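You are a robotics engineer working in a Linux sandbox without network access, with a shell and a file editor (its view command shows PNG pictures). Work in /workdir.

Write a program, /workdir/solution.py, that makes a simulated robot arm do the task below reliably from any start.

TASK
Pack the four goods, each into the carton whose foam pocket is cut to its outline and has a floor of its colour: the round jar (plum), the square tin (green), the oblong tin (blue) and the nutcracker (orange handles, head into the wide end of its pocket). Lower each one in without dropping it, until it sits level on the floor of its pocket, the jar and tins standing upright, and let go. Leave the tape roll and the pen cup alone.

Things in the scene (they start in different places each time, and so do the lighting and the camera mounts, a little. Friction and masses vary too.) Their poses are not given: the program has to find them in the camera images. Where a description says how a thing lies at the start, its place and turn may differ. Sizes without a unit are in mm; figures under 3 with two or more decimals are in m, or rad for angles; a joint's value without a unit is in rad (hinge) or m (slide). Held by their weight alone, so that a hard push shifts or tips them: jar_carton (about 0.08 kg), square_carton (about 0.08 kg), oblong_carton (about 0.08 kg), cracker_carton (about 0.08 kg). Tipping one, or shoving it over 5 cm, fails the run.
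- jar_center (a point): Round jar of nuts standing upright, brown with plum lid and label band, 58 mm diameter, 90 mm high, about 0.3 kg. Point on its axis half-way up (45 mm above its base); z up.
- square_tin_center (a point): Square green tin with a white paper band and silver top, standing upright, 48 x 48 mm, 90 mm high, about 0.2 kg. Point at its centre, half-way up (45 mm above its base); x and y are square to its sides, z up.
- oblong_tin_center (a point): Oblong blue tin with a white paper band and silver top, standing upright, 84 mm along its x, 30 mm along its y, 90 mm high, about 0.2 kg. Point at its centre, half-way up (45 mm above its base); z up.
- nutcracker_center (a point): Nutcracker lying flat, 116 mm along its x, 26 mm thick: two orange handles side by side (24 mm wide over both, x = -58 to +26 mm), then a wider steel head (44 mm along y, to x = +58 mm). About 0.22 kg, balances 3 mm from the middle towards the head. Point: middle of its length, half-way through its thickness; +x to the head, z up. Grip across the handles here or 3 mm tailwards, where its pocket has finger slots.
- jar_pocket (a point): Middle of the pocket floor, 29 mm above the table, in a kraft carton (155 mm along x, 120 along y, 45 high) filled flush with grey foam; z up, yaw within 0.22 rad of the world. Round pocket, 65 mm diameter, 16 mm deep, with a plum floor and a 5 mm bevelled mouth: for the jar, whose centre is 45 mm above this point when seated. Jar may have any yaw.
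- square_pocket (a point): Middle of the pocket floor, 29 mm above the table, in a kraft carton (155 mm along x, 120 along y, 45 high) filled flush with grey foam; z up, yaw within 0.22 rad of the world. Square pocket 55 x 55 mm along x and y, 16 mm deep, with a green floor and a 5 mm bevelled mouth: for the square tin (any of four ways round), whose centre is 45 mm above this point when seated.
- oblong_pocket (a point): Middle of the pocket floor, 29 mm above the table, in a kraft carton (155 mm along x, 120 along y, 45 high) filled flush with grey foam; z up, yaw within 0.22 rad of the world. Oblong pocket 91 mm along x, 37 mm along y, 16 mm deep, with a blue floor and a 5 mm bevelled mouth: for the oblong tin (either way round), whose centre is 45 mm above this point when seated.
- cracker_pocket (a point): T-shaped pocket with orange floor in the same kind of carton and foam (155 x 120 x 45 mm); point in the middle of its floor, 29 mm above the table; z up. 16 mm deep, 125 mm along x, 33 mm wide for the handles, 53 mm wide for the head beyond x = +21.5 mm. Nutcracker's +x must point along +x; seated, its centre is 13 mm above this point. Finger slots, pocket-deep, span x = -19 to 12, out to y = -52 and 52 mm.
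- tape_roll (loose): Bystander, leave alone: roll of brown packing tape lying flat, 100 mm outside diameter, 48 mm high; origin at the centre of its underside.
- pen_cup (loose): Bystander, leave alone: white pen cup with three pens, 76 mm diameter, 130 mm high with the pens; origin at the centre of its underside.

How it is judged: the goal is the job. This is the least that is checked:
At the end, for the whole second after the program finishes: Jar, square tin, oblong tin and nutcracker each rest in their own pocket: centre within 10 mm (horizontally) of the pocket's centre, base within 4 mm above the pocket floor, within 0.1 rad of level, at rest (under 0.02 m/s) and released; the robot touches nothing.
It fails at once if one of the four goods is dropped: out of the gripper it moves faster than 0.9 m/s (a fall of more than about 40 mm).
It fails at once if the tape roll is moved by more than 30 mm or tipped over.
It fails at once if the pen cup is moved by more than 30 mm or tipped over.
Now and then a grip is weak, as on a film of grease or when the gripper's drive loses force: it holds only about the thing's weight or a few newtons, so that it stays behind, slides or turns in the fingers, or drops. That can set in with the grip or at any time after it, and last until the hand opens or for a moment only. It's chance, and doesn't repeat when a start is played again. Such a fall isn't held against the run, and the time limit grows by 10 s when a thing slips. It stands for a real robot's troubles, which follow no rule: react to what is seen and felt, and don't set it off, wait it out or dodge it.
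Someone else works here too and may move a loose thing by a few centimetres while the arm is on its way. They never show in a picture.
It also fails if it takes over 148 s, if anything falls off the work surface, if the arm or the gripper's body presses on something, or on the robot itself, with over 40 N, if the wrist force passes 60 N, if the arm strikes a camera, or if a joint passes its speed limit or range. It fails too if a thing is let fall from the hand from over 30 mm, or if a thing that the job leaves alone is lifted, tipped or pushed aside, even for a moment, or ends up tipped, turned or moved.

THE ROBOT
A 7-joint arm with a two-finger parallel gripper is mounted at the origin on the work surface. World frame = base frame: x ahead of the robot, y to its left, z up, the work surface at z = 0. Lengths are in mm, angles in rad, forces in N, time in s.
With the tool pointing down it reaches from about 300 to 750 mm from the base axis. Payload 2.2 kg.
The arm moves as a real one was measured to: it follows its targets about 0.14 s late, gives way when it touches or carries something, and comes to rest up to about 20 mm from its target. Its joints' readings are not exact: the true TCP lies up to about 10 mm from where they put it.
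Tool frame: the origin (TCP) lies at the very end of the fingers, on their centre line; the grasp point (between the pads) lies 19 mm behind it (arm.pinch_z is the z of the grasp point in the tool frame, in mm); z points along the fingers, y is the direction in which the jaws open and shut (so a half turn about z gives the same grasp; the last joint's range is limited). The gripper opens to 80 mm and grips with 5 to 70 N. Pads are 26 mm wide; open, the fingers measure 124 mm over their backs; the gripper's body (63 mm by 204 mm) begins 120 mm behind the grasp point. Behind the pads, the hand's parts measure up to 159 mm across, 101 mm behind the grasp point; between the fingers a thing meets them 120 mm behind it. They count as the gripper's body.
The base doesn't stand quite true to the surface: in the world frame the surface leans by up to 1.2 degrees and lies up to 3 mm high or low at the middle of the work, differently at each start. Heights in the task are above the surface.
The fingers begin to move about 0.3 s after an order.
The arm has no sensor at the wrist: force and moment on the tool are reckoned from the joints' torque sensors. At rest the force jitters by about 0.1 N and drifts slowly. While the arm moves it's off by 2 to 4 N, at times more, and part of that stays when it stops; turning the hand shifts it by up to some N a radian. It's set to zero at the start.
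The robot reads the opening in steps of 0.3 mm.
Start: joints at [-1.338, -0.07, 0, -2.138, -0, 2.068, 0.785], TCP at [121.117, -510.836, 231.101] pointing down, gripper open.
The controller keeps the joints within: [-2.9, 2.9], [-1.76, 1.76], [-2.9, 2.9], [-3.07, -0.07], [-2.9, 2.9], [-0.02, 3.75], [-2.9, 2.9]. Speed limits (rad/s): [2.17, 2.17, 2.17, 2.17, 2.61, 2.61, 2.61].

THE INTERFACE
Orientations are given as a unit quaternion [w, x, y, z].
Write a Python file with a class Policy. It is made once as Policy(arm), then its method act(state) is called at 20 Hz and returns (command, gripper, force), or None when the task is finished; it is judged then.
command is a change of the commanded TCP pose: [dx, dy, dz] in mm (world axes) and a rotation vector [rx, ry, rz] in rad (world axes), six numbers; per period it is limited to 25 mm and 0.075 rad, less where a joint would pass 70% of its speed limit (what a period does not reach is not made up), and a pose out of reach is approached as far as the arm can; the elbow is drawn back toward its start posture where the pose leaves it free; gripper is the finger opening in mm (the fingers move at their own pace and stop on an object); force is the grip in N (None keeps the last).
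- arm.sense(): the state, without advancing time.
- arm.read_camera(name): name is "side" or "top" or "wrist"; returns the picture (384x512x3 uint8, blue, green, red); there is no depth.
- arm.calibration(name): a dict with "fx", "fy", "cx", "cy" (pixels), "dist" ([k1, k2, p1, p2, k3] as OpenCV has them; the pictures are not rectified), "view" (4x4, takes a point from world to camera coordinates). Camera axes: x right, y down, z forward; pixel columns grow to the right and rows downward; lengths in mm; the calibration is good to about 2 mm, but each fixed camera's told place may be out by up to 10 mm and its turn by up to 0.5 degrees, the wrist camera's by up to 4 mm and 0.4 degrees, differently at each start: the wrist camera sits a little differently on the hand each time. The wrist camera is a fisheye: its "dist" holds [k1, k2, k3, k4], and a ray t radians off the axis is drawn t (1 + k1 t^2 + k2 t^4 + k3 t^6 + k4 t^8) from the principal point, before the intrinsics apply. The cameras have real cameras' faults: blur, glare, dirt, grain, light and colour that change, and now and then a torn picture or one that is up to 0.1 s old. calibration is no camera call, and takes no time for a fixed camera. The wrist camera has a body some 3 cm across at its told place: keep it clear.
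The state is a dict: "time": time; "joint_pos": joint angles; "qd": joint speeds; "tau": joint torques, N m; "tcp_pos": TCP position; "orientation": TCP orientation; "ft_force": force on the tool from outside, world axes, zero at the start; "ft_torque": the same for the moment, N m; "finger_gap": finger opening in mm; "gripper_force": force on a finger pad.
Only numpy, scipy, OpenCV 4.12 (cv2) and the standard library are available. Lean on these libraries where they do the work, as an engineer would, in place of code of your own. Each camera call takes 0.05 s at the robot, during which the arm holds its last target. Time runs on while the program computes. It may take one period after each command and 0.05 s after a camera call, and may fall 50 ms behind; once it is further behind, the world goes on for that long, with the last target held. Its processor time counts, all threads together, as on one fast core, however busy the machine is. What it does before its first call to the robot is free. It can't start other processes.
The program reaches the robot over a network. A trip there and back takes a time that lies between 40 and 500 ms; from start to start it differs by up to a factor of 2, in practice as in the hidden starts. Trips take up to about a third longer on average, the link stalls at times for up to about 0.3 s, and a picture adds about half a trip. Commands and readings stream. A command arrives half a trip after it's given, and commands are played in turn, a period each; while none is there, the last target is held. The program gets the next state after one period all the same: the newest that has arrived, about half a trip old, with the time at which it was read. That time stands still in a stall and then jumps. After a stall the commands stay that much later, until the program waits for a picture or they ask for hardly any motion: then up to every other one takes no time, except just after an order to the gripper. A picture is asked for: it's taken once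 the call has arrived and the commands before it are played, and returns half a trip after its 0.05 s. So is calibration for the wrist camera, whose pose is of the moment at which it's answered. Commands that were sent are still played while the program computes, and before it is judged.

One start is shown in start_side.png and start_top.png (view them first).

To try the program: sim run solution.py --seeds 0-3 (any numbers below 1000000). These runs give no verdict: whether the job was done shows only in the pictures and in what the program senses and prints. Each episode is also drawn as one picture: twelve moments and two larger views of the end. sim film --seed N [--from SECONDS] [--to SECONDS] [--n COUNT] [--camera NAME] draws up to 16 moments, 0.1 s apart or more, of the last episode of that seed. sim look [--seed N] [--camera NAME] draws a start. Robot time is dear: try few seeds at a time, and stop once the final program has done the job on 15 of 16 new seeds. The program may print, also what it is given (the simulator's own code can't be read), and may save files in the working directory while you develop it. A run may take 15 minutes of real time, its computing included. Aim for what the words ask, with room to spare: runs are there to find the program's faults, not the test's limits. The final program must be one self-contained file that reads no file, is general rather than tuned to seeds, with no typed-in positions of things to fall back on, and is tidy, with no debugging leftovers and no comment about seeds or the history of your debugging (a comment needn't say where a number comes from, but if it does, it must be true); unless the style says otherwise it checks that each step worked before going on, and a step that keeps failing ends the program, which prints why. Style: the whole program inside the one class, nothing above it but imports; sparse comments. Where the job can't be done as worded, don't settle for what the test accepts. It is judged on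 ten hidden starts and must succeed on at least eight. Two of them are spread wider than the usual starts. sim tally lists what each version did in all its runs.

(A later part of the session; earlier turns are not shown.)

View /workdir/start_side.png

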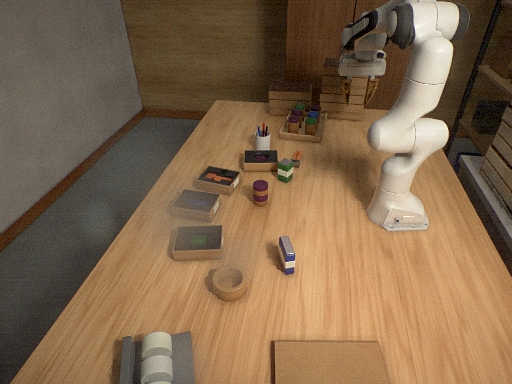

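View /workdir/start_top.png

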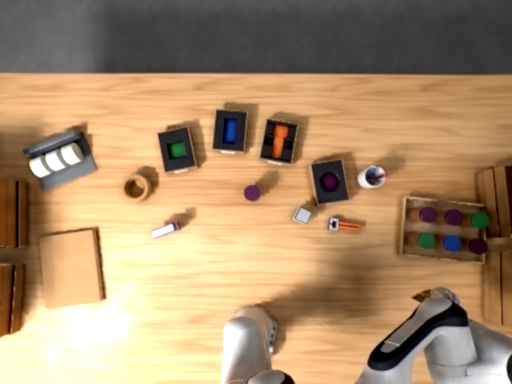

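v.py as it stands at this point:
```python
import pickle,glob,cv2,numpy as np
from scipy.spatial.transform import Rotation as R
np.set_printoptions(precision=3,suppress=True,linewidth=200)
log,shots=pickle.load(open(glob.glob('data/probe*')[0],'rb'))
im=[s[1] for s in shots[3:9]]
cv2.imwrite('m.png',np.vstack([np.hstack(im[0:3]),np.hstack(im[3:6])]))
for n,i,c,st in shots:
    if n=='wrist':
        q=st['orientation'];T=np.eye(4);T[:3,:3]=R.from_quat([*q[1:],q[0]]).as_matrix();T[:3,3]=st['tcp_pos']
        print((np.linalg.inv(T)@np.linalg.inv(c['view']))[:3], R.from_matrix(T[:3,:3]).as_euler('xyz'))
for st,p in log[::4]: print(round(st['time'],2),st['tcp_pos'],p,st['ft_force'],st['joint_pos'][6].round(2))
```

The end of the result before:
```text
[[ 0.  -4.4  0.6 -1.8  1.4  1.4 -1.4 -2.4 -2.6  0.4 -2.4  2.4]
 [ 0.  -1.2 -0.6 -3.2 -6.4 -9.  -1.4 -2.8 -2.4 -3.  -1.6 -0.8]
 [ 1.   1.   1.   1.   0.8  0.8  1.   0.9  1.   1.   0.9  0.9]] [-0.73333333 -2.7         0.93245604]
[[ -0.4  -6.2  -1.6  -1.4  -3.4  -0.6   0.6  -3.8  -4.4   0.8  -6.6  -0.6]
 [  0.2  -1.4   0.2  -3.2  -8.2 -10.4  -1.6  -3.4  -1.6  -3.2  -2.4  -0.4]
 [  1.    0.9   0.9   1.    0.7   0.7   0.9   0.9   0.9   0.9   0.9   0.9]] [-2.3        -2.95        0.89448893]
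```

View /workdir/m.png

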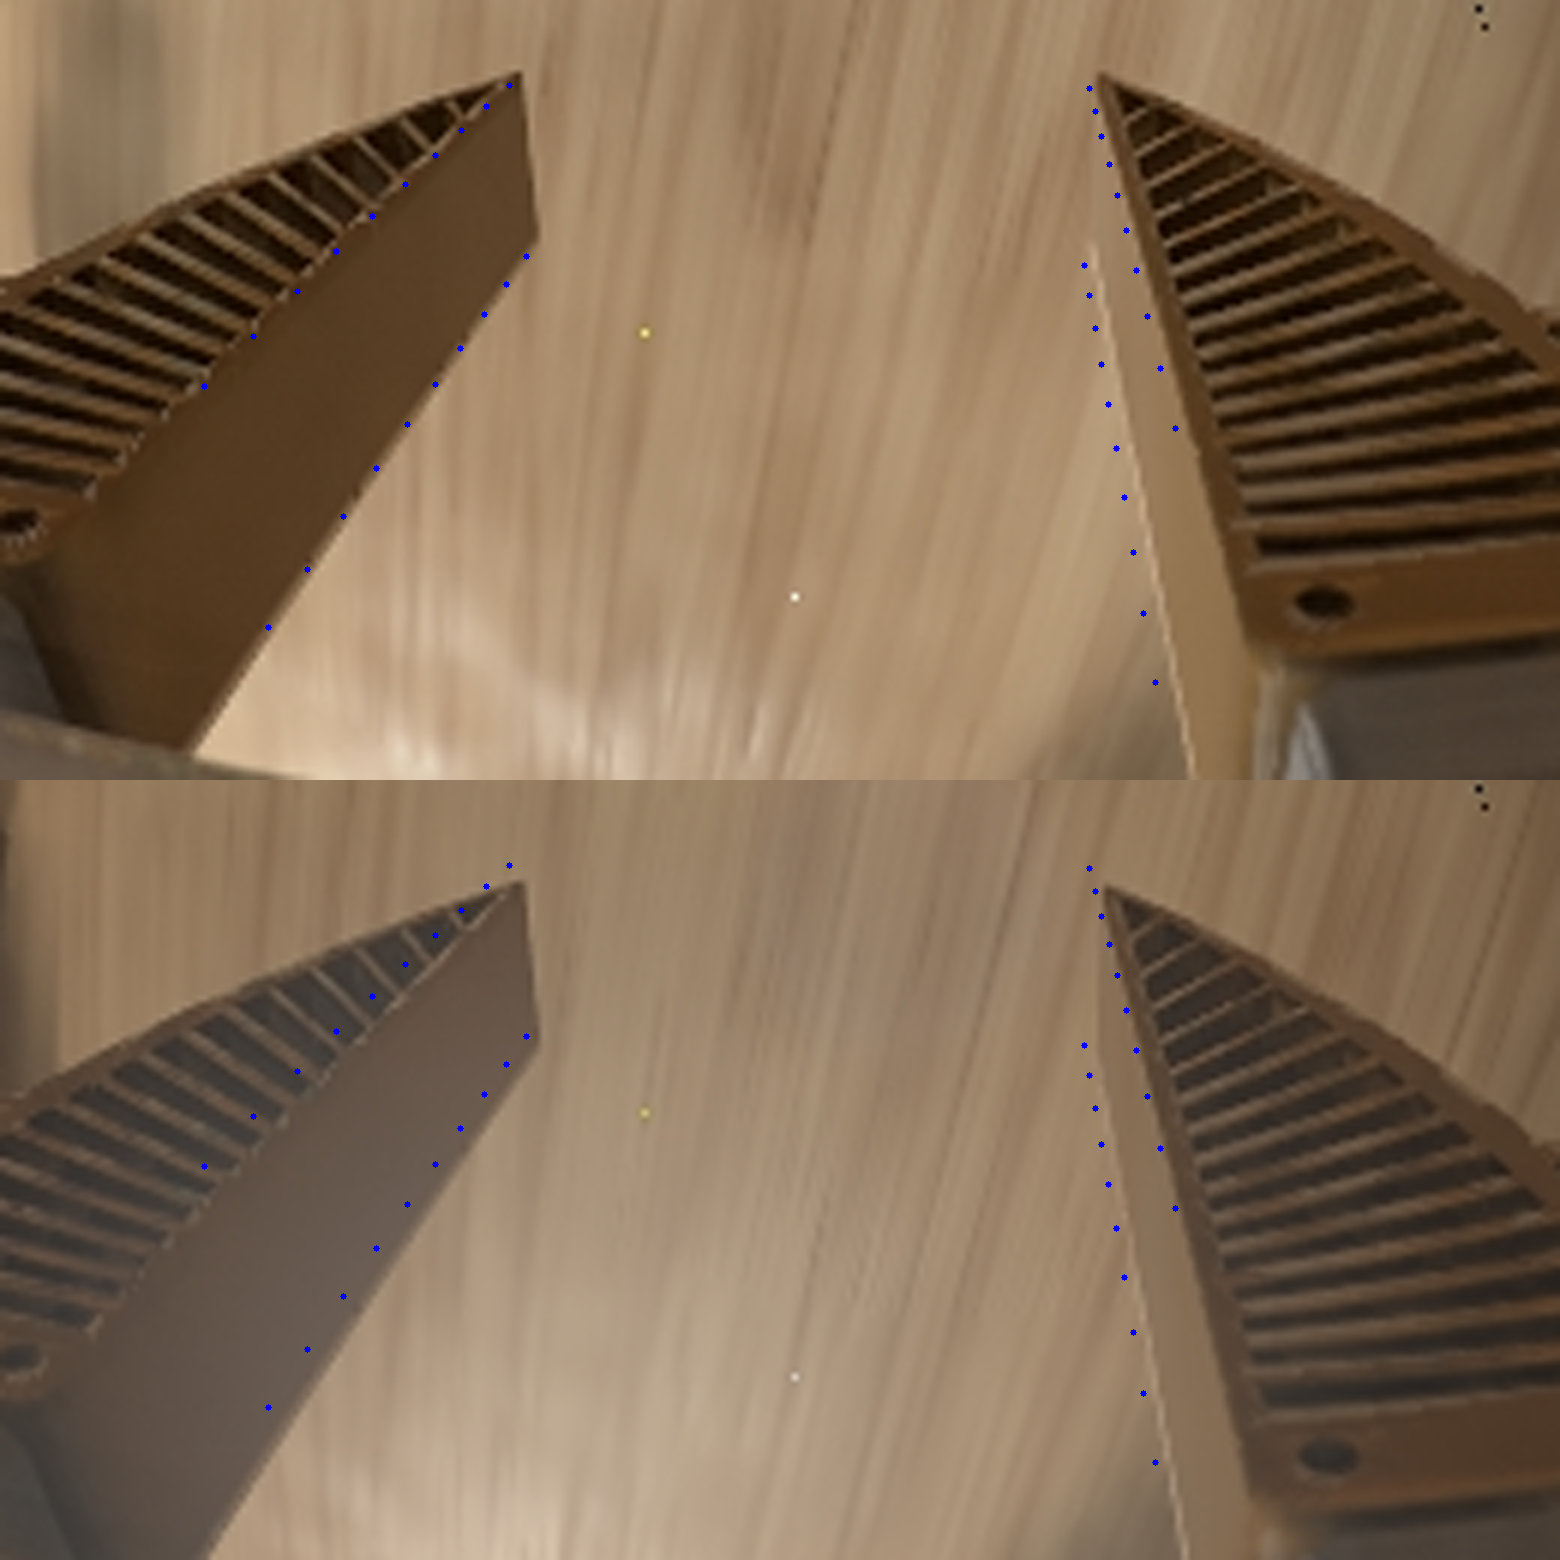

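```bash
cd /workdir; rm data/probe*.bak 2>/dev/null; cat > probe2.py <<'E'
import numpy as np, cv2, pickle, time
from scipy.spatial.transform import Rotation as R
class Policy:
    def __init__(s,arm):
        s.arm=arm; s.g=s.run(); s.log=[]; s.shots=[]; s.ref=np.zeros(3); s.bias=np.zeros(6)
    def act(s,st):
        s.st=st; s.log.append((dict(st),s.ref.copy(),s.bias.copy()))
        try: return next(s.g)
        except StopIteration:
            pickle.dump((s.log,s.shots),open('data/p2_%d.pkl'%int(time.time()*1000%1e9),'wb')); return None
    def shot(s,n):
        im=s.arm.read_camera(n); st=s.arm.sense(); s.shots.append((n,im,s.c,dict(st)))
    def step(s,p,r,g):
        s.ref=p; s.R=r; s.tr.append((p,r)); pd,rd=s.tr[-5]
        q=s.st['orientation']; e=np.r_[pd-s.st['tcp_pos'],(rd*R.from_quat([*q[1:],q[0]]).inv()).as_rotvec()]
        s.bias+=g*.05*e
        tp=p+s.bias[:3]; tr=R.from_rotvec(s.bias[3:])*r
        c=np.r_[tp-s.cp,(tr*s.cr.inv()).as_rotvec()]; s.cp,s.cr=tp,tr
        return c,80,20
    def move(s,p,yaw,n,h,g,gm=0):
        p=np.array(p,float); Rt=R.from_euler('z',yaw)*R.from_euler('x',np.pi)
        p0,r0=s.ref,s.R; dr=(Rt*r0.inv()).as_rotvec()
        for i in range(1,n+1):
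            x=i/n; v=x*x*(3-2*x)
            yield s.step(p0+(p-p0)*v,R.from_rotvec(dr*v)*r0,gm)
        for i in range(h): yield s.step(p,Rt,g if i>3 else gm)
    def run(s):
        st=s.st
        s.ref=s.cp=np.array(st['tcp_pos']); q=st['orientation']; s.R=s.cr=R.from_quat([*q[1:],q[0]]); s.tr=[(s.cp,s.cr)]*6
        s.c=s.arm.calibration('wrist'); print('trip',s.arm.sense()['time'])
        T=np.eye(4);T[:3,:3]=s.R.as_matrix();T[:3,3]=s.ref; s.c['mount']=s.c['view']@T; print(np.linalg.inv(s.c['mount'])[:3,3],s.c['fx'],s.c['cx'])
        s.shot('wrist')
        for az,n in ((-.6,30),(0,20),(.6,20)):
            yield from s.move((370*np.cos(az),370*np.sin(az),270),az,n,9,0)
            s.shot('wrist')
        import glob
        k=len(glob.glob('data/p2_*'))
        if k<2:
            g=(2.5,4)[k]
            for p,n in (((500,200,230),20),((497,203,230),5),((497,203,160),20),((500,200,160),5)):
                yield from s.move(p,0,n,26,g,g if p[2]==160 else 0)
E
sim run probe2.py --seeds 1-6
cat > v.py <<'E'
import pickle,glob,cv2,numpy as np
from scipy.spatial.transform import Rotation as R
np.set_printoptions(precision=1,suppress=True,linewidth=200)
rows=[]
for f in sorted(glob.glob('data/p2_*')):
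    log,shots=pickle.load(open(f,'rb'))
    rows.append(np.hstack([s[1] for s in shots[1:4]]))
    if len(log)>150:
        print(f)
        for st,p,b in log[110::3]: print(round(st['time'],2),p,st['tcp_pos']-p,b[:3],1000*b[3:],st['ft_force'])
cv2.imwrite('m.png',np.vstack(rows[:3]));cv2.imwrite('m2.png',np.vstack(rows[3:]))
E
python3 v.py
```

View /workdir/m.png

View /workdir/m2.png

```text
seed 1: ran (14.42 s)
  peaks (forces smoothed over 0.04 s; joint_speed as a share of its limit): {'wrist_N': 1.49, 'joint_speed': 0.43}
  printed:
    trip 0.025
    [  69.14369556   25.01601276 -185.17214303] 239.61599999999999 252.1112
seed 2: ran (14.77 s)
  peaks (forces smoothed over 0.04 s; joint_speed as a share of its limit): {'wrist_N': 1.5, 'joint_speed': 0.43}
  printed:
    trip 0.0333
    [  69.14865386   25.01379606 -185.16452058] 239.61599999999999 252.1112
seed 3: ran (14.7 s)
  peaks (forces smoothed over 0.04 s; joint_speed as a share of its limit): {'wrist_N': 1.52, 'joint_speed': 0.43}; upsets: ['jar was moved 25 mm at 6.1 s']
  printed:
    trip 0.0417
    [  69.14556417   25.01515211 -185.17354971] 239.61599999999999 252.1112
seed 4: ran (14.84 s)
  peaks (forces smoothed over 0.04 s; joint_speed as a share of its limit): {'wrist_N': 1.54, 'joint_speed': 0.43}
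  printed:
    trip 0.05
    [  69.14109838   25.01796074 -185.17091775] 239.61599999999999 252.1112
seed 5: ran (7.06 s)
  peaks (forces smoothed over 0.04 s; joint_speed as a share of its limit): {'wrist_N': 1.5, 'joint_speed': 0.33}
  printed:
    trip 0.0333
    [  69.15013212   25.01300564 -185.16872337] 239.61599999999999 252.1112
seed 6: ran (7.09 s)
  peaks (forces smoothed over 0.04 s; joint_speed as a share of its limit): {'wrist_N': 2.9, 'joint_speed': 0.33}
  printed:
    trip 0.0333
    [  69.14388394   25.01480661 -185.17146069] 239.61599999999999 252.1112
seed 1 drawn, picture: /workdir/pics/film_7_1.png
seed 2 drawn, picture: /workdir/pics/film_7_2.png
seed 3 drawn, picture: /workdir/pics/film_7_3.png
seed 4 drawn, picture: /workdir/pics/film_7_4.png
seed 5 drawn, picture: /workdir/pics/film_7_5.png
seed 6 drawn, picture: /workdir/pics/film_7_6.png
6 run
data/p2_215192700.pkl
6.27 [445.2 202.5 241.3] [-74.2  -0.3  16. ] [0. 0. 0.] [0. 0. 0.] [-2.6 -0.7 -0.9]
6.41 [479.8 200.9 234.2] [-68.1  -0.8  14.5] [0. 0. 0.] [0. 0. 0.] [-1.5  1.4  0.1]
6.57 [498.6 200.1 230.3] [-44.5  -1.5   6.7] [0. 0. 0.] [0. 0. 0.] [-0.3  1.1 -0.7]
6.71 [500. 200. 230.] [-18.7  -1.4  -2.4] [0. 0. 0.] [0. 0. 0.] [ 1.4 -0.1 -1.7]
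6.86 [500. 200. 230.] [-5.4 -0.1 -7.8] [1.  0.1 0.9] [-2.  -1.7 -3. ] [-0.3  1.2  0.4]
7.02 [500. 200. 230.] [-2.2  0.5 -6.8] [2.5 0.  3.8] [-8.6 -7.2 -9. ] [-1.6 -0.3  0.6]
7.17 [500. 200. 230.] [ 0.3  1.4 -3.8] [ 3.  -0.2  6. ] [-14.6 -10.5 -12.2] [-1.5  0.5  0.1]
7.31 [500. 200. 230.] [ 2.1  2.3 -1.6] [ 2.6 -0.9  7.2] [-19.  -10.8 -13.4] [-2.2  0.4 -0.2]
7.46 [500. 200. 230.] [ 2.7  2.4 -0.4] [ 1.7 -1.8  7.6] [-21.7  -9.  -13.5] [-1.8  1.8 -1.1]
7.61 [500. 200. 230.] [ 2.3  1.7 -0.1] [ 0.8 -2.6  7.7] [-22.9  -6.9 -13.1] [-1.5  1.3 -0.7]
7.76 [500. 200. 230.] [ 1.7  0.8 -0.2] [-0.  -3.1  7.8] [-23.3  -5.5 -12.5] [-1.2  1.  -1.2]
7.91 [500. 200. 230.] [ 1.2  0.2 -0.3] [-0.6 -3.3  7.8] [-23.   -4.9 -11.8] [-0.8  1.1 -1.5]
8.07 [498.1 201.9 230. ] [ 2.8 -1.9 -0.4] [-0.6 -3.3  7.8] [-23.   -4.9 -11.8] [-0.3  1.3 -0.6]
8.22 [497. 203. 230.] [ 3.2 -1.9 -0.5] [-0.6 -3.3  7.8] [-23.   -4.9 -11.8] [-0.4  0.7 -0.7]
8.37 [497. 203. 230.] [ 2.1  0.3 -0.5] [-0.6 -3.3  7.8] [-23.   -4.9 -11.8] [-0.4  0.3 -0.5]
8.52 [497. 203. 230.] [ 1.8  1.1 -0.5] [-1.3 -3.6  8. ] [-22.5  -5.8 -11.8] [ 1.  -0.3 -0.5]
8.65 [497. 203. 230.] [ 1.9  0.8 -0.5] [-2.  -4.   8.2] [-21.9  -6.7 -11.9] [ 1.  -0.7 -0.4]
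8.82 [497. 203. 230.] [ 2.   0.5 -0.5] [-2.7 -4.2  8.4] [-21.5  -7.7 -11.7] [ 1.1 -0.8 -0.9]
8.96 [497. 203. 230.] [ 2.1  0.5 -0.1] [-3.5 -4.4  8.6] [-21.1  -8.5 -11.3] [ 1.2 -0.2 -1.3]
9.11 [497. 203. 230.] [2.1 0.6 0.6] [-4.3 -4.6  8.5] [-20.8  -9.1 -11. ] [ 0.8  0.3 -0.9]
9.27 [497. 203. 230.] [1.9 0.8 1.3] [-5.1 -4.9  8.2] [-20.7  -9.3 -10.8] [ 0.7 -0.7 -1.4]
9.42 [497. 203. 230.] [1.8 0.9 1.6] [-5.8 -5.2  7.6] [-20.6  -9.4 -10.6] [ 0.3 -0.6 -1.2]
9.56 [497. 203. 228.] [1.6 0.8 3.5] [-6.5 -5.5  7. ] [-20.6  -9.4 -10.6] [-0.1 -1.  -0.7]
9.62 [497.  203.  219.1] [ 1.4  0.7 12.3] [-7.  -5.8  6.4] [-20.5  -9.6 -10.5] [-0.1 -0.3 -0.2]
9.87 [497.  203.  205.4] [-2.2 -0.9 21.8] [-7.  -5.8  4.9] [-20.  -11.2 -10.4] [0.5 1.  0.3]
10.01 [497.  203.  189.8] [-4.7 -2.1 31.7] [-5.8 -5.3  0.8] [-18.3 -15.4 -10.3] [-0.   0.5  1.4]
10.16 [497.  203.  175.1] [-6.6 -3.3 34.6] [-3.8 -4.3 -5.8] [-16.3 -19.5 -10.2] [0.  0.9 0.7]
10.31 [497.  203.  164.3] [-7.7 -4.  28.1] [ -1.1  -3.  -13. ] [-14.9 -21.1  -9.9] [1.1 0.2 0.5]
10.46 [497. 203. 160.] [-7.1 -3.8 11.2] [  1.7  -1.5 -18.3] [-14.1 -20.2  -9.5] [-0.9  1.   0.5]
10.61 [497. 203. 160.] [-5.3 -2.8 -8. ] [  4.1  -0.2 -18.9] [-13.8 -18.5  -9.1] [-0.4 -0.1 -0.5]
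10.76 [497. 203. 160.] [ -3.5  -1.7 -19.9] [  5.8   0.7 -14. ] [-13.5 -17.5  -8.7] [ 0.4 -0.4 -0.3]
10.91 [497. 203. 160.] [ -3.   -1.3 -22.7] [ 7.1  1.3 -6. ] [-13.3 -17.7  -8.4] [-0.7 -1.2  0. ]
11.07 [497. 203. 160.] [  1.5   0.7 -18.4] [7.8 1.6 2.1] [-13.3 -17.2  -8.2] [-0.4 -0.2 -1.1]
11.21 [497. 203. 160.] [  5.7   2.5 -12.8] [6.7 1.1 8.4] [-14.7 -13.2  -8.2] [-1.  -0.1 -0.2]
11.37 [497. 203. 160.] [ 8.2  3.5 -6.4] [ 4.2 -0.  12.4] [-16.4  -8.2  -8.2] [-1.4  0.1 -0.8]
11.52 [497. 203. 160.] [ 8.3  3.4 -1.1] [ 1.  -1.4 14.2] [-17.6  -4.2  -8.2] [ 0.1 -0.1 -1.8]
11.66 [497. 203. 160.] [6.6 2.4 2.7] [-1.9 -2.5 14.1] [-17.9  -2.   -8.1] [ 0.3  0.5 -1.7]
11.82 [497.3 202.7 160. ] [4.2 1.6 5.5] [-4.1 -3.3 12.7] [-17.3  -1.3  -7.8] [1.7 0.5 0.2]
11.97 [499.7 200.3 160. ] [0.9 3.5 6.6] [-5.7 -3.7 10.4] [-16.   -1.8  -7.6] [1.5 0.6 0.1]
12.11 [500. 200. 160.] [0.3 3.  6.1] [-6.6 -4.4  7.9] [-14.5  -2.8  -7.2] [ 1.2  1.1 -0.6]
12.27 [500. 200. 160.] [-0.6  0.   4.4] [-6.7 -5.1  5.8] [-12.6  -4.5  -5.9] [ 0.8  0.9 -0.4]
12.42 [500. 200. 160.] [-2.3 -2.2  2.2] [-6.2 -4.8  4.5] [-10.   -7.8  -3.1] [1.  0.3 0.4]
12.57 [500. 200. 160.] [-3.7 -3.4  0.4] [-5.2 -3.8  3.9] [ -6.7 -12.7   0.4] [0.8 0.5 0.1]
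12.71 [500. 200. 160.] [-3.5 -3.2 -0.7] [-3.8 -2.5  3.9] [ -3.3 -18.    4.2] [-0.1 -0.2  1.1]
12.86 [500. 200. 160.] [-2.5 -2.3 -1.3] [-2.6 -1.5  4.3] [ -0.4 -21.8   7.8] [-1.1 -0.6  1.2]
13.01 [500. 200. 160.] [-1.3 -1.1 -1.4] [-1.8 -0.7  4.8] [  1.7 -23.6  11. ] [-0.9 -0.4  0.2]
13.16 [500. 200. 160.] [-0.2 -0.1 -1. ] [-1.5 -0.5  5.3] [  3.  -23.5  13.8] [-1.1 -0.9  0.2]
13.32 [500. 200. 160.] [ 0.4  0.2 -0.8] [-1.5 -0.5  5.6] [  3.7 -22.1  15.7] [-1.3 -0.3  0.3]
data/p2_215193013.pkl
6.4 [445.2 202.5 241.3] [-81.    0.1  17.3] [0. 0. 0.] [0. 0. 0.] [ 3.3 -0.1  0.3]
6.55 [479.8 200.9 234.2] [-72.9  -0.5  15.6] [0. 0. 0.] [0. 0. 0.] [3.4 0.3 1.1]
6.7 [498.6 200.1 230.3] [-50.5  -1.3   8.6] [0. 0. 0.] [0. 0. 0.] [ 4.9 -1.5 -0.9]
6.86 [500. 200. 230.] [-19.9  -1.5  -1.9] [0. 0. 0.] [0. 0. 0.] [ 4.1 -0.6 -1. ]
7.01 [500. 200. 230.] [-5.8 -0.2 -7.7] [1.1 0.1 0.8] [-2.  -1.6 -3.3] [ 3.5 -0.7  0.2]
7.16 [500. 200. 230.] [-2.4  0.4 -7.1] [2.7 0.  3.8] [-8.6 -7.2 -9.6] [ 4.3 -0.3 -0.6]
7.31 [500. 200. 230.] [ 0.2  1.2 -4.1] [ 3.3 -0.2  6.1] [-14.7 -10.8 -13. ] [ 5.3 -0.1 -0. ]
7.45 [500. 200. 230.] [ 2.1  2.2 -1.7] [ 3.  -0.8  7.3] [-19.2 -11.2 -14.1] [ 3.7  0.  -1.4]
7.61 [500. 200. 230.] [ 2.9  2.4 -0.3] [ 2.  -1.7  7.7] [-22.   -9.4 -14. ] [ 3.4  0.4 -2.3]
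7.75 [500. 200. 230.] [2.6 1.9 0.1] [ 0.9 -2.5  7.7] [-23.2  -7.  -13.4] [ 4.   0.7 -2.6]
7.9 [500. 200. 230.] [1.9 1.  0. ] [ 0.1 -3.1  7.7] [-23.5  -5.3 -12.6] [ 5.4  1.3 -2.4]
8.05 [500. 200. 230.] [ 1.3  0.3 -0.2] [-0.6 -3.4  7.7] [-23.2  -4.6 -11.7] [ 5.6  2.1 -2. ]
8.2 [498.1 201.9 230. ] [ 2.9 -1.9 -0.3] [-0.6 -3.4  7.7] [-23.2  -4.6 -11.7] [ 6.   2.3 -2. ]
8.36 [497. 203. 230.] [ 3.4 -2.2 -0.4] [-0.6 -3.4  7.7] [-23.2  -4.6 -11.7] [ 5.6  1.8 -1.4]
8.5 [497. 203. 230.] [ 2.3 -0.1 -0.4] [-0.6 -3.4  7.7] [-23.2  -4.6 -11.7] [ 5.   1.2 -1.2]
8.66 [497. 203. 230.] [ 1.8  1.  -0.4] [-1.4 -3.5  7.8] [-22.5  -5.4 -11.8] [ 5.7 -0.5 -1.1]
8.8 [497. 203. 230.] [ 1.9  0.8 -0.4] [-2.  -3.9  8. ] [-21.8  -6.4 -11.9] [ 5.5 -0.6 -1. ]
8.96 [497. 203. 230.] [ 2.   0.5 -0.4] [-2.8 -4.1  8.1] [-21.2  -7.3 -11.8] [ 5.4 -1.2 -0.7]
9.11 [497. 203. 230.] [ 2.1  0.4 -0.2] [-3.6 -4.3  8.3] [-20.6  -8.3 -11.6] [ 5.4 -1.  -0.6]
9.25 [497. 203. 230.] [2.1 0.6 0.3] [-4.3 -4.5  8.3] [-20.1  -9.  -11.3] [ 5.  -0.6 -0.2]
9.4 [497. 203. 230.] [2.2 0.7 1. ] [-5.2 -4.7  8.1] [-19.8  -9.4 -11.1] [ 4.3 -0.6 -0.3]
9.55 [497. 203. 230.] [2.1 0.9 1.5] [-6.  -5.   7.6] [-19.7  -9.4 -11.1] [ 4.6 -0.8  0.2]
9.71 [497. 203. 228.] [1.8 0.8 3.5] [-6.7 -5.3  7. ] [-19.6  -9.3 -11.1] [ 5.  -1.3 -0. ]
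9.86 [497.  203.  219.1] [ 0.5  0.2 11.5] [-7.3 -5.6  6.5] [-19.4  -9.4 -11.1] [ 5.5 -1.2  0.6]
10.01 [497.  203.  205.4] [-3.  -1.3 20.5] [-7.1 -5.5  5. ] [-18.6 -11.  -11. ] [4.4 0.3 0.2]
10.16 [497.  203.  189.8] [-5.7 -2.5 26.6] [-5.6 -4.8  1.8] [-16.8 -15.2 -10.9] [ 3.4 -0.1  2.4]
10.31 [497.  203.  175.1] [-7.5 -3.5 26.9] [-3.3 -3.8 -2.8] [-15.5 -18.4 -10.6] [ 3.9 -0.5  2. ]
10.46 [497.  203.  164.3] [-7.5 -3.6 19.5] [-0.4 -2.4 -7.4] [-14.8 -18.9 -10.1] [3.9 0.1 2.6]
10.61 [497. 203. 160.] [-5.9 -2.8  5.2] [  2.3  -1.1 -10. ] [-14.5 -18.   -9.6] [3.1 1.1 1. ]
10.76 [497. 203. 160.] [-3.7 -1.7 -8.1] [ 4.2 -0.2 -9.2] [-14.3 -17.4  -9.2] [ 2.4  0.1 -0.2]
10.91 [497. 203. 160.] [ -3.   -1.3 -13.4] [ 5.4  0.3 -5.3] [-14.1 -17.8  -8.9] [3.6 1.3 1.3]
11.06 [497. 203. 160.] [ -1.4  -0.5 -11.8] [ 6.5  0.8 -0.4] [-13.8 -18.7  -8.7] [3.8 0.2 0.5]
11.21 [497. 203. 160.] [ 2.5  1.2 -8.1] [6.5 0.7 3.6] [-14.3 -17.5  -8.5] [ 3.1 -0.   0.7]
11.35 [497. 203. 160.] [ 5.3  2.4 -4.9] [5.2 0.1 6.2] [-16.  -13.5  -8.5] [2.8 0.2 0.2]
11.51 [497. 203. 160.] [ 5.8  2.5 -2.5] [ 3.1 -0.9  7.7] [-17.9  -8.5  -8.5] [ 3.4  0.9 -0.3]
11.66 [497. 203. 160.] [ 4.9  2.  -1.4] [ 1.  -1.8  8.5] [-19.2  -4.9  -8.4] [ 4.6  1.4 -1.6]
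11.81 [497. 203. 160.] [ 3.6  1.4 -1.3] [-0.7 -2.5  9. ] [-19.7  -3.3  -8.2] [ 5.9  0.9 -0.4]
11.95 [497.3 202.7 160. ] [ 2.3  1.2 -1. ] [-1.9 -2.9  9.5] [-19.4  -3.3  -8. ] [ 5.6  0.8 -0.5]
12.1 [499.7 200.3 160. ] [-0.6  3.2 -0.1] [-2.8 -3.2  9.8] [-18.6  -4.2  -7.8] [ 6.2  0.6 -0.9]
12.25 [500. 200. 160.] [-0.3  2.2  0.8] [-3.2 -3.7  9.7] [-17.8  -5.1  -7.2] [ 5.4  2.  -1.1]
12.39 [500. 200. 160.] [0.5 0.4 1.1] [-3.3 -4.2  9.3] [-17.   -5.7  -5.3] [4.8 2.2 1. ]
12.56 [500. 200. 160.] [ 0.9 -0.5  1.1] [-3.5 -4.2  8.9] [-16.3  -6.1  -2.4] [ 4.8  2.  -0.1]
12.71 [500. 200. 160.] [ 0.9 -0.5  1.1] [-3.9 -3.9  8.5] [-15.5  -6.5   1. ] [4.6 2.  0.2]
12.86 [500. 200. 160.] [ 0.7 -0.1  1.1] [-4.2 -3.8  8.1] [-14.6  -6.9   4.2] [ 4.6  1.4 -0.1]
13.01 [500. 200. 160.] [0.6 0.3 1.1] [-4.5 -3.8  7.7] [-13.8  -7.3   7.1] [4.5 1.2 0.2]
13.16 [500. 200. 160.] [0.5 0.4 1.1] [-4.7 -3.9  7.3] [-13.   -7.6   9.7] [4.4 1.4 0.3]
13.3 [500. 200. 160.] [0.5 0.4 1.1] [-4.9 -4.1  6.9] [-12.1  -8.   12.3] [4.4 1.5 0.6]
13.46 [500. 200. 160.] [0.4 0.2 0.9] [-5.  -4.2  6.5] [-11.2  -8.4  14.8] [4.3 1.8 0.2]
data/p2_215193071.pkl
6.19 [445.2 202.5 241.3] [-81.    0.1  17.3] [0. 0. 0.] [0. 0. 0.] [-2.7 -0.8 -1. ]
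6.35 [479.8 200.9 234.2] [-70.5  -0.7  15.1] [0. 0. 0.] [0. 0. 0.] [-3.6  0.1 -2.3]
6.49 [498.6 200.1 230.3] [-50.6  -1.3   8.6] [0. 0. 0.] [0. 0. 0.] [-2.4 -1.1 -1.8]
6.65 [500. 200. 230.] [-19.9  -1.5  -1.9] [0. 0. 0.] [0. 0. 0.] [-1.6 -0.4 -0.3]
6.79 [500. 200. 230.] [-6.2 -0.3 -7.6] [1.1 0.1 0.8] [-2.  -1.6 -3.3] [-2.2 -0.6 -2.1]
6.94 [500. 200. 230.] [-2.6  0.4 -7.2] [2.9 0.1 3.8] [-8.5 -7.1 -9.8] [-3.5 -1.1 -2.3]
7.1 [500. 200. 230.] [ 0.2  1.2 -4.1] [ 3.5 -0.1  6.1] [-14.7 -10.8 -13.1] [-2.8 -2.7 -2.1]
7.25 [500. 200. 230.] [ 2.2  2.2 -1.5] [ 3.1 -0.7  7.2] [-19.1 -11.2 -14.2] [-1.1 -1.8 -2.2]
7.32 [500. 200. 230.] [ 2.8  2.4 -0.8] [ 2.2 -1.6  7.6] [-22.   -9.3 -14. ] [-2.4 -1.5 -3.1]
7.55 [500. 200. 230.] [2.8 2.1 0.2] [ 1.1 -2.5  7.7] [-23.7  -6.9 -13.4] [-2.2 -1.5 -3.4]
7.69 [500. 200. 230.] [2.2 1.2 0.2] [ 0.1 -3.1  7.6] [-24.2  -4.9 -12.6] [-1.3 -0.9 -2.3]
7.85 [500. 200. 230.] [ 1.5  0.4 -0.1] [-0.6 -3.5  7.6] [-24.   -3.7 -11.7] [-1.1 -0.6 -2.2]
7.99 [498.1 201.9 230. ] [ 2.9 -2.  -0.2] [-0.6 -3.5  7.6] [-24.   -3.7 -11.7] [-1.1 -0.2 -2.3]
8.15 [497. 203. 230.] [ 3.5 -3.  -0.3] [-0.6 -3.5  7.6] [-24.   -3.7 -11.7] [-0.8 -0.7 -2.4]
8.3 [497. 203. 230.] [ 2.5 -1.2 -0.4] [-0.6 -3.5  7.6] [-24.   -3.7 -11.7] [-0.8 -1.5 -2. ]
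8.45 [497. 203. 230.] [ 1.7  0.5 -0.4] [-1.4 -3.3  7.7] [-23.   -4.8 -11.5] [-1.2 -2.1 -2.3]
8.6 [497. 203. 230.] [ 1.6  0.7 -0.4] [-2.  -3.5  7.9] [-22.   -5.9 -11.7] [-1.1 -1.8 -2.8]
8.74 [497. 203. 230.] [ 1.6  0.6 -0.4] [-2.6 -3.8  8. ] [-21.   -7.1 -11.7] [-1.3 -1.3 -2.6]
8.89 [497. 203. 230.] [ 1.7  0.5 -0.4] [-3.3 -4.   8.2] [-20.1  -8.4 -11.7] [-1.3 -1.2 -2.7]
9.05 [497. 203. 230.] [ 1.7  0.5 -0.1] [-3.9 -4.2  8.3] [-19.3  -9.5 -11.7] [-1.3 -0.9 -3.1]
9.19 [497. 203. 230.] [1.9 0.5 0.5] [-4.6 -4.4  8.3] [-18.6 -10.5 -11.5] [-1.8 -0.9 -2.7]
9.35 [497. 203. 230.] [2.  0.6 1.3] [-5.3 -4.6  8. ] [-18.1 -11.  -11.4] [-2.6 -0.6 -2.8]
9.5 [497. 203. 228.] [2.1 0.6 3.8] [-6.  -4.8  7.4] [-17.7 -11.  -11.3] [-2.2 -0.9 -2.5]
9.65 [497.  203.  219.1] [ 1.6  0.5 12.6] [-6.8 -5.   6.7] [-17.5 -10.8 -11.2] [-1.8 -0.7 -2.6]
9.8 [497.  203.  205.4] [-0.8 -0.4 23.7] [-7.2 -5.1  4.6] [-17.  -11.2 -11.2] [-0.8 -0.3 -0.7]
9.95 [497.  203.  189.8] [-4.2 -1.9 31.7] [-6.4 -4.8 -0. ] [-15.6 -14.2 -11.1] [-0.4 -0.2  1.5]
10.1 [497.  203.  175.1] [-6.9 -3.1 33.4] [-4.5 -3.9 -6.8] [-13.9 -17.7 -11. ] [-0.4 -0.  -0.8]
10.25 [497.  203.  164.3] [-8.3 -3.6 26.1] [ -1.7  -2.7 -13.6] [-13.2 -19.2 -10.5] [-1.9 -2.5 -1.1]
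10.4 [497. 203. 160.] [-7.8 -3.3  9.1] [  1.4  -1.3 -18.1] [-13.3 -18.8  -9.8] [-2.   0.7 -1.9]
10.55 [497. 203. 160.] [-5.8 -2.5 -9.5] [  4.1  -0.2 -18.2] [-13.7 -17.8  -9.2] [-1.1 -0.2 -2.1]
10.7 [497. 203. 160.] [ -4.   -1.6 -20.3] [  6.    0.6 -13.1] [-13.9 -17.5  -8.7] [-0.9 -1.6 -2.4]
10.84 [497. 203. 160.] [ -3.3  -1.2 -22.1] [ 7.4  1.2 -5. ] [-14.  -18.1  -8.3] [-2.1 -1.2 -1. ]
11.0 [497. 203. 160.] [  1.7   1.  -17.4] [8.1 1.4 2.8] [-14.5 -17.7  -8.1] [-1.7 -1.4 -2.4]
11.08 [497. 203. 160.] [  4.4   2.2 -14.1] [6.9 0.8 8.7] [-16.4 -13.6  -8. ] [-1.2 -0.8 -3. ]
11.3 [497. 203. 160.] [ 8.2  3.8 -5.5] [ 4.6 -0.4 12.5] [-18.5  -8.7  -8. ] [-2.  -1.6 -4.4]
11.45 [497. 203. 160.] [ 8.3  3.7 -0.6] [ 1.4 -1.8 13.9] [-20.1  -4.9  -8. ] [-2.1  0.2 -3.8]
11.6 [497. 203. 160.] [6.6 2.7 2.9] [-1.5 -3.1 13.7] [-20.8  -3.   -7.9] [-2.1 -0.1 -3.1]
11.73 [497.3 202.7 160. ] [4.5 2.1 5.1] [-3.7 -3.9 12.2] [-20.6  -2.7  -7.7] [-1.9 -0.7 -3.5]
11.9 [499.7 200.3 160. ] [1.1 3.9 6.2] [-5.3 -4.5 10.2] [-19.8  -3.4  -7.5] [-1.3 -0.4 -3.6]
12.05 [500. 200. 160.] [0.4 3.2 5.6] [-6.3 -5.3  7.9] [-18.7  -4.7  -7.1] [-1.7 -0.1 -2.7]
12.2 [500. 200. 160.] [-0.6  0.4  3.8] [-6.4 -6.1  6. ] [-17.2  -6.9  -5.7] [-1.   0.5 -2.1]
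12.35 [500. 200. 160.] [-2.2 -1.9  1.6] [-6.  -6.   4.8] [-15.  -10.6  -3. ] [-0.9 -0.3 -1.5]
12.5 [500. 200. 160.] [-3.5 -3.  -0.1] [-5.  -5.1  4.5] [-12.1 -15.9   0.6] [-1.5 -0.2 -1.6]
12.65 [500. 200. 160.] [-3.2 -2.8 -1.2] [-3.7 -4.   4.7] [ -9.1 -21.4   4.4] [-1.3 -0.4 -2.1]
12.8 [500. 200. 160.] [-2.2 -1.8 -1.7] [-2.6 -3.1  5.2] [ -6.7 -25.5   7.9] [-2.9 -0.7 -1. ]
12.95 [500. 200. 160.] [-1.  -0.6 -1.6] [-1.9 -2.5  5.8] [ -5.1 -27.4  11.1] [-1.9 -0.7 -2.5]
13.1 [500. 200. 160.] [ 0.   0.3 -1.1] [-1.7 -2.4  6.4] [ -4.3 -27.6  13.9] [-2.5 -0.3 -2.7]
13.25 [500. 200. 160.] [ 0.5  0.6 -0.5] [-1.7 -2.6  6.7] [ -4.  -26.4  16.3] [-2.4 -1.  -2.7]
data/p2_215193323.pkl
6.02 [445.2 202.5 241.3] [-69.4  -0.4  15. ] [0. 0. 0.] [0. 0. 0.] [ 0.3  6.3 -0.9]
6.17 [479.8 200.9 234.2] [-60.9  -1.1  12.8] [0. 0. 0.] [0. 0. 0.] [-0.4  3.9  1.1]
6.31 [498.6 200.1 230.3] [-42.5  -1.5   6.2] [0. 0. 0.] [0. 0. 0.] [ 0.9  4.5 -0.3]
6.47 [500. 200. 230.] [-15.4  -1.3  -3.7] [0. 0. 0.] [0. 0. 0.] [ 2.7  4.  -1.2]
6.62 [500. 200. 230.] [-4.5  0.  -8.1] [0.8 0.  0.9] [-2.1 -1.8 -2.7] [ 2.1  5.1 -0.3]
6.77 [500. 200. 230.] [-1.9  0.5 -6.5] [ 2.2 -0.   3.9] [-8.7 -7.1 -8.3] [1.  4.2 0.4]
6.91 [500. 200. 230.] [ 0.4  1.5 -3.8] [ 2.6 -0.3  6. ] [-14.6 -10.2 -11.4] [ 1.4  5.1 -1.2]
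7.07 [500. 200. 230.] [ 2.1  2.4 -1.6] [ 2.2 -1.   7.1] [-18.7 -10.4 -12.7] [ 2.4  3.5 -0.4]
7.21 [500. 200. 230.] [ 2.4  2.3 -0.7] [ 1.3 -2.   7.5] [-21.2  -8.6 -13. ] [ 1.   3.7 -0.5]
7.36 [500. 200. 230.] [ 2.1  1.5 -0.4] [ 0.5 -2.7  7.7] [-22.4  -6.8 -12.8] [ 0.8  3.8 -0.1]
7.52 [500. 200. 230.] [ 1.5  0.6 -0.4] [-0.2 -3.2  7.9] [-22.8  -5.7 -12.5] [0.2 4.7 0.4]
7.67 [500. 200. 230.] [ 1.1  0.2 -0.6] [-0.8 -3.3  8.1] [-22.8  -5.4 -11.9] [1.2 4.6 0.1]
7.82 [498.1 201.9 230. ] [ 2.8 -1.8 -0.6] [-0.8 -3.3  8.1] [-22.8  -5.4 -11.9] [1.6 4.5 0.8]
7.97 [497. 203. 230.] [ 3.1 -1.5 -0.7] [-0.8 -3.3  8.1] [-22.8  -5.4 -11.9] [2.9 2.9 0.9]
8.12 [497. 203. 230.] [ 2.   0.6 -0.7] [-0.8 -3.3  8.1] [-22.8  -5.4 -11.9] [2.1 3.8 1.5]
8.26 [497. 203. 230.] [ 1.8  1.2 -0.7] [-1.5 -3.7  8.3] [-22.4  -6.3 -12. ] [2.5 4.2 1.3]
8.41 [497. 203. 230.] [ 1.9  0.8 -0.7] [-2.1 -4.1  8.6] [-22.   -7.2 -12. ] [2.2 4.3 1.2]
8.57 [497. 203. 230.] [ 2.   0.5 -0.3] [-2.9 -4.4  8.8] [-21.7  -8.1 -11.7] [1.7 4.2 1.2]
8.72 [497. 203. 230.] [2.  0.5 0.4] [-3.6 -4.6  8.9] [-21.5  -8.7 -11.2] [1.3 4.5 0.8]
8.86 [497. 203. 230.] [1.8 0.6 1.1] [-4.4 -4.8  8.6] [-21.4  -9.1 -10.8] [1.2 4.8 1.2]
9.01 [497. 203. 230.] [1.7 0.7 1.5] [-5.  -5.   8.1] [-21.3  -9.3 -10.6] [1.1 4.8 0.4]
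9.16 [497. 203. 230.] [1.7 0.8 1.6] [-5.7 -5.3  7.5] [-21.2  -9.3 -10.5] [1.3 4.5 0.5]
9.32 [497. 203. 228.] [1.5 0.7 3.4] [-6.3 -5.6  7. ] [-21.2  -9.4 -10.4] [1.1 5.2 0.7]
9.47 [497.  203.  219.1] [ 0.2  0.  10.8] [-6.7 -5.8  6.5] [-20.9  -9.9 -10.4] [2.5 4.4 0.6]
9.62 [497.  203.  205.4] [-3.5 -1.6 18.9] [-6.4 -5.6  5.4] [-19.9 -12.2 -10.4] [2.1 6.  2.4]
9.77 [497.  203.  189.8] [-5.6 -2.9 24.1] [-4.8 -4.8  3. ] [-17.9 -16.3 -10.4] [-0.   4.8  2.6]
9.92 [497.  203.  175.1] [-6.9 -3.6 24. ] [-2.5 -3.6 -0.4] [-16.3 -18.5 -10.2] [0.5 4.9 0.9]
10.06 [497.  203.  164.3] [-6.7 -3.4 18.1] [ 0.1 -2.3 -3.9] [-15.4 -18.3  -9.9] [2.1 5.2 1.4]
10.22 [497. 203. 160.] [-4.9 -2.4  4.7] [ 2.4 -1.1 -5.8] [-14.8 -17.4  -9.5] [ 2.3  3.5 -0.7]
10.37 [497. 203. 160.] [-2.9 -1.3 -6. ] [ 4.  -0.4 -5.2] [-14.5 -17.3  -9.3] [2.2 4.3 0.8]
10.51 [497. 203. 160.] [-2.5 -1.1 -8.9] [ 5.   0.1 -2.4] [-14.1 -18.2  -9.1] [2.4 5.4 1.9]
10.67 [497. 203. 160.] [-1.2 -0.4 -7.6] [5.8 0.5 0.8] [-13.8 -19.1  -8.9] [1.8 4.8 0.4]
10.82 [497. 203. 160.] [ 1.3  0.7 -5.2] [6.  0.5 3.4] [-14.  -18.5  -8.8] [ 2.2  4.5 -0.1]
10.96 [497. 203. 160.] [ 3.3  1.5 -3.2] [5.2 0.1 5.1] [-14.9 -16.   -8.8] [ 1.8  4.6 -1.1]
11.12 [497. 203. 160.] [ 4.5  1.9 -2. ] [ 3.8 -0.6  6.1] [-16.4 -12.1  -8.8] [ 1.9  5.3 -1.5]
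11.27 [497. 203. 160.] [ 4.   1.6 -1.7] [ 2.1 -1.3  6.8] [-17.9  -7.9  -8.7] [ 1.8  4.3 -1.6]
11.42 [497. 203. 160.] [ 2.9  1.1 -1.6] [ 0.7 -1.8  7.4] [-18.9  -5.1  -8.6] [ 2.7  4.5 -0.8]
11.57 [497.3 202.7 160. ] [ 1.7  1.  -1.5] [-0.3 -2.2  7.9] [-19.1  -3.8  -8.4] [ 3.3  4.4 -0.7]
11.71 [499.7 200.3 160. ] [-1.1  3.  -1.5] [-0.9 -2.4  8.5] [-18.9  -3.6  -8.3] [ 2.7  4.2 -1.2]
11.87 [500. 200. 160.] [-0.5  1.5 -1. ] [-1.2 -2.7  9. ] [-18.4  -4.   -7.6] [ 1.6  3.4 -1. ]
12.01 [500. 200. 160.] [ 0.4  0.1 -0.5] [-1.2 -3.   9.3] [-17.8  -4.3  -5.5] [ 2.1  3.9 -0.8]
12.17 [500. 200. 160.] [ 0.7 -0.3 -0.4] [-1.4 -2.9  9.5] [-17.2  -4.4  -2.5] [ 1.9  3.7 -0.4]
12.31 [500. 200. 160.] [ 0.6 -0.1 -0.4] [-1.7 -2.8  9.6] [-16.6  -4.6   0.5] [1.8 3.8 0.2]
12.46 [500. 200. 160.] [ 0.5  0.3 -0.2] [-1.9 -2.9  9.8] [-16.1  -4.6   3.4] [1.4 3.5 0.6]
12.61 [500. 200. 160.] [0.5 0.4 0. ] [-2.  -3.   9.8] [-15.5  -4.6   6. ] [1.3 4.1 1.1]
12.77 [500. 200. 160.] [0.5 0.4 0.3] [-2.2 -3.2  9.8] [-15.   -4.4   8.5] [0.8 4.3 1.2]
12.92 [500. 200. 160.] [0.5 0.3 0.4] [-2.4 -3.3  9.6] [-14.5  -4.2  11. ] [1.1 4.3 0.9]
13.07 [500. 200. 160.] [0.5 0.2 0.4] [-2.6 -3.4  9.5] [-14.   -3.9  13.6] [1.2 4.2 1.1]
```

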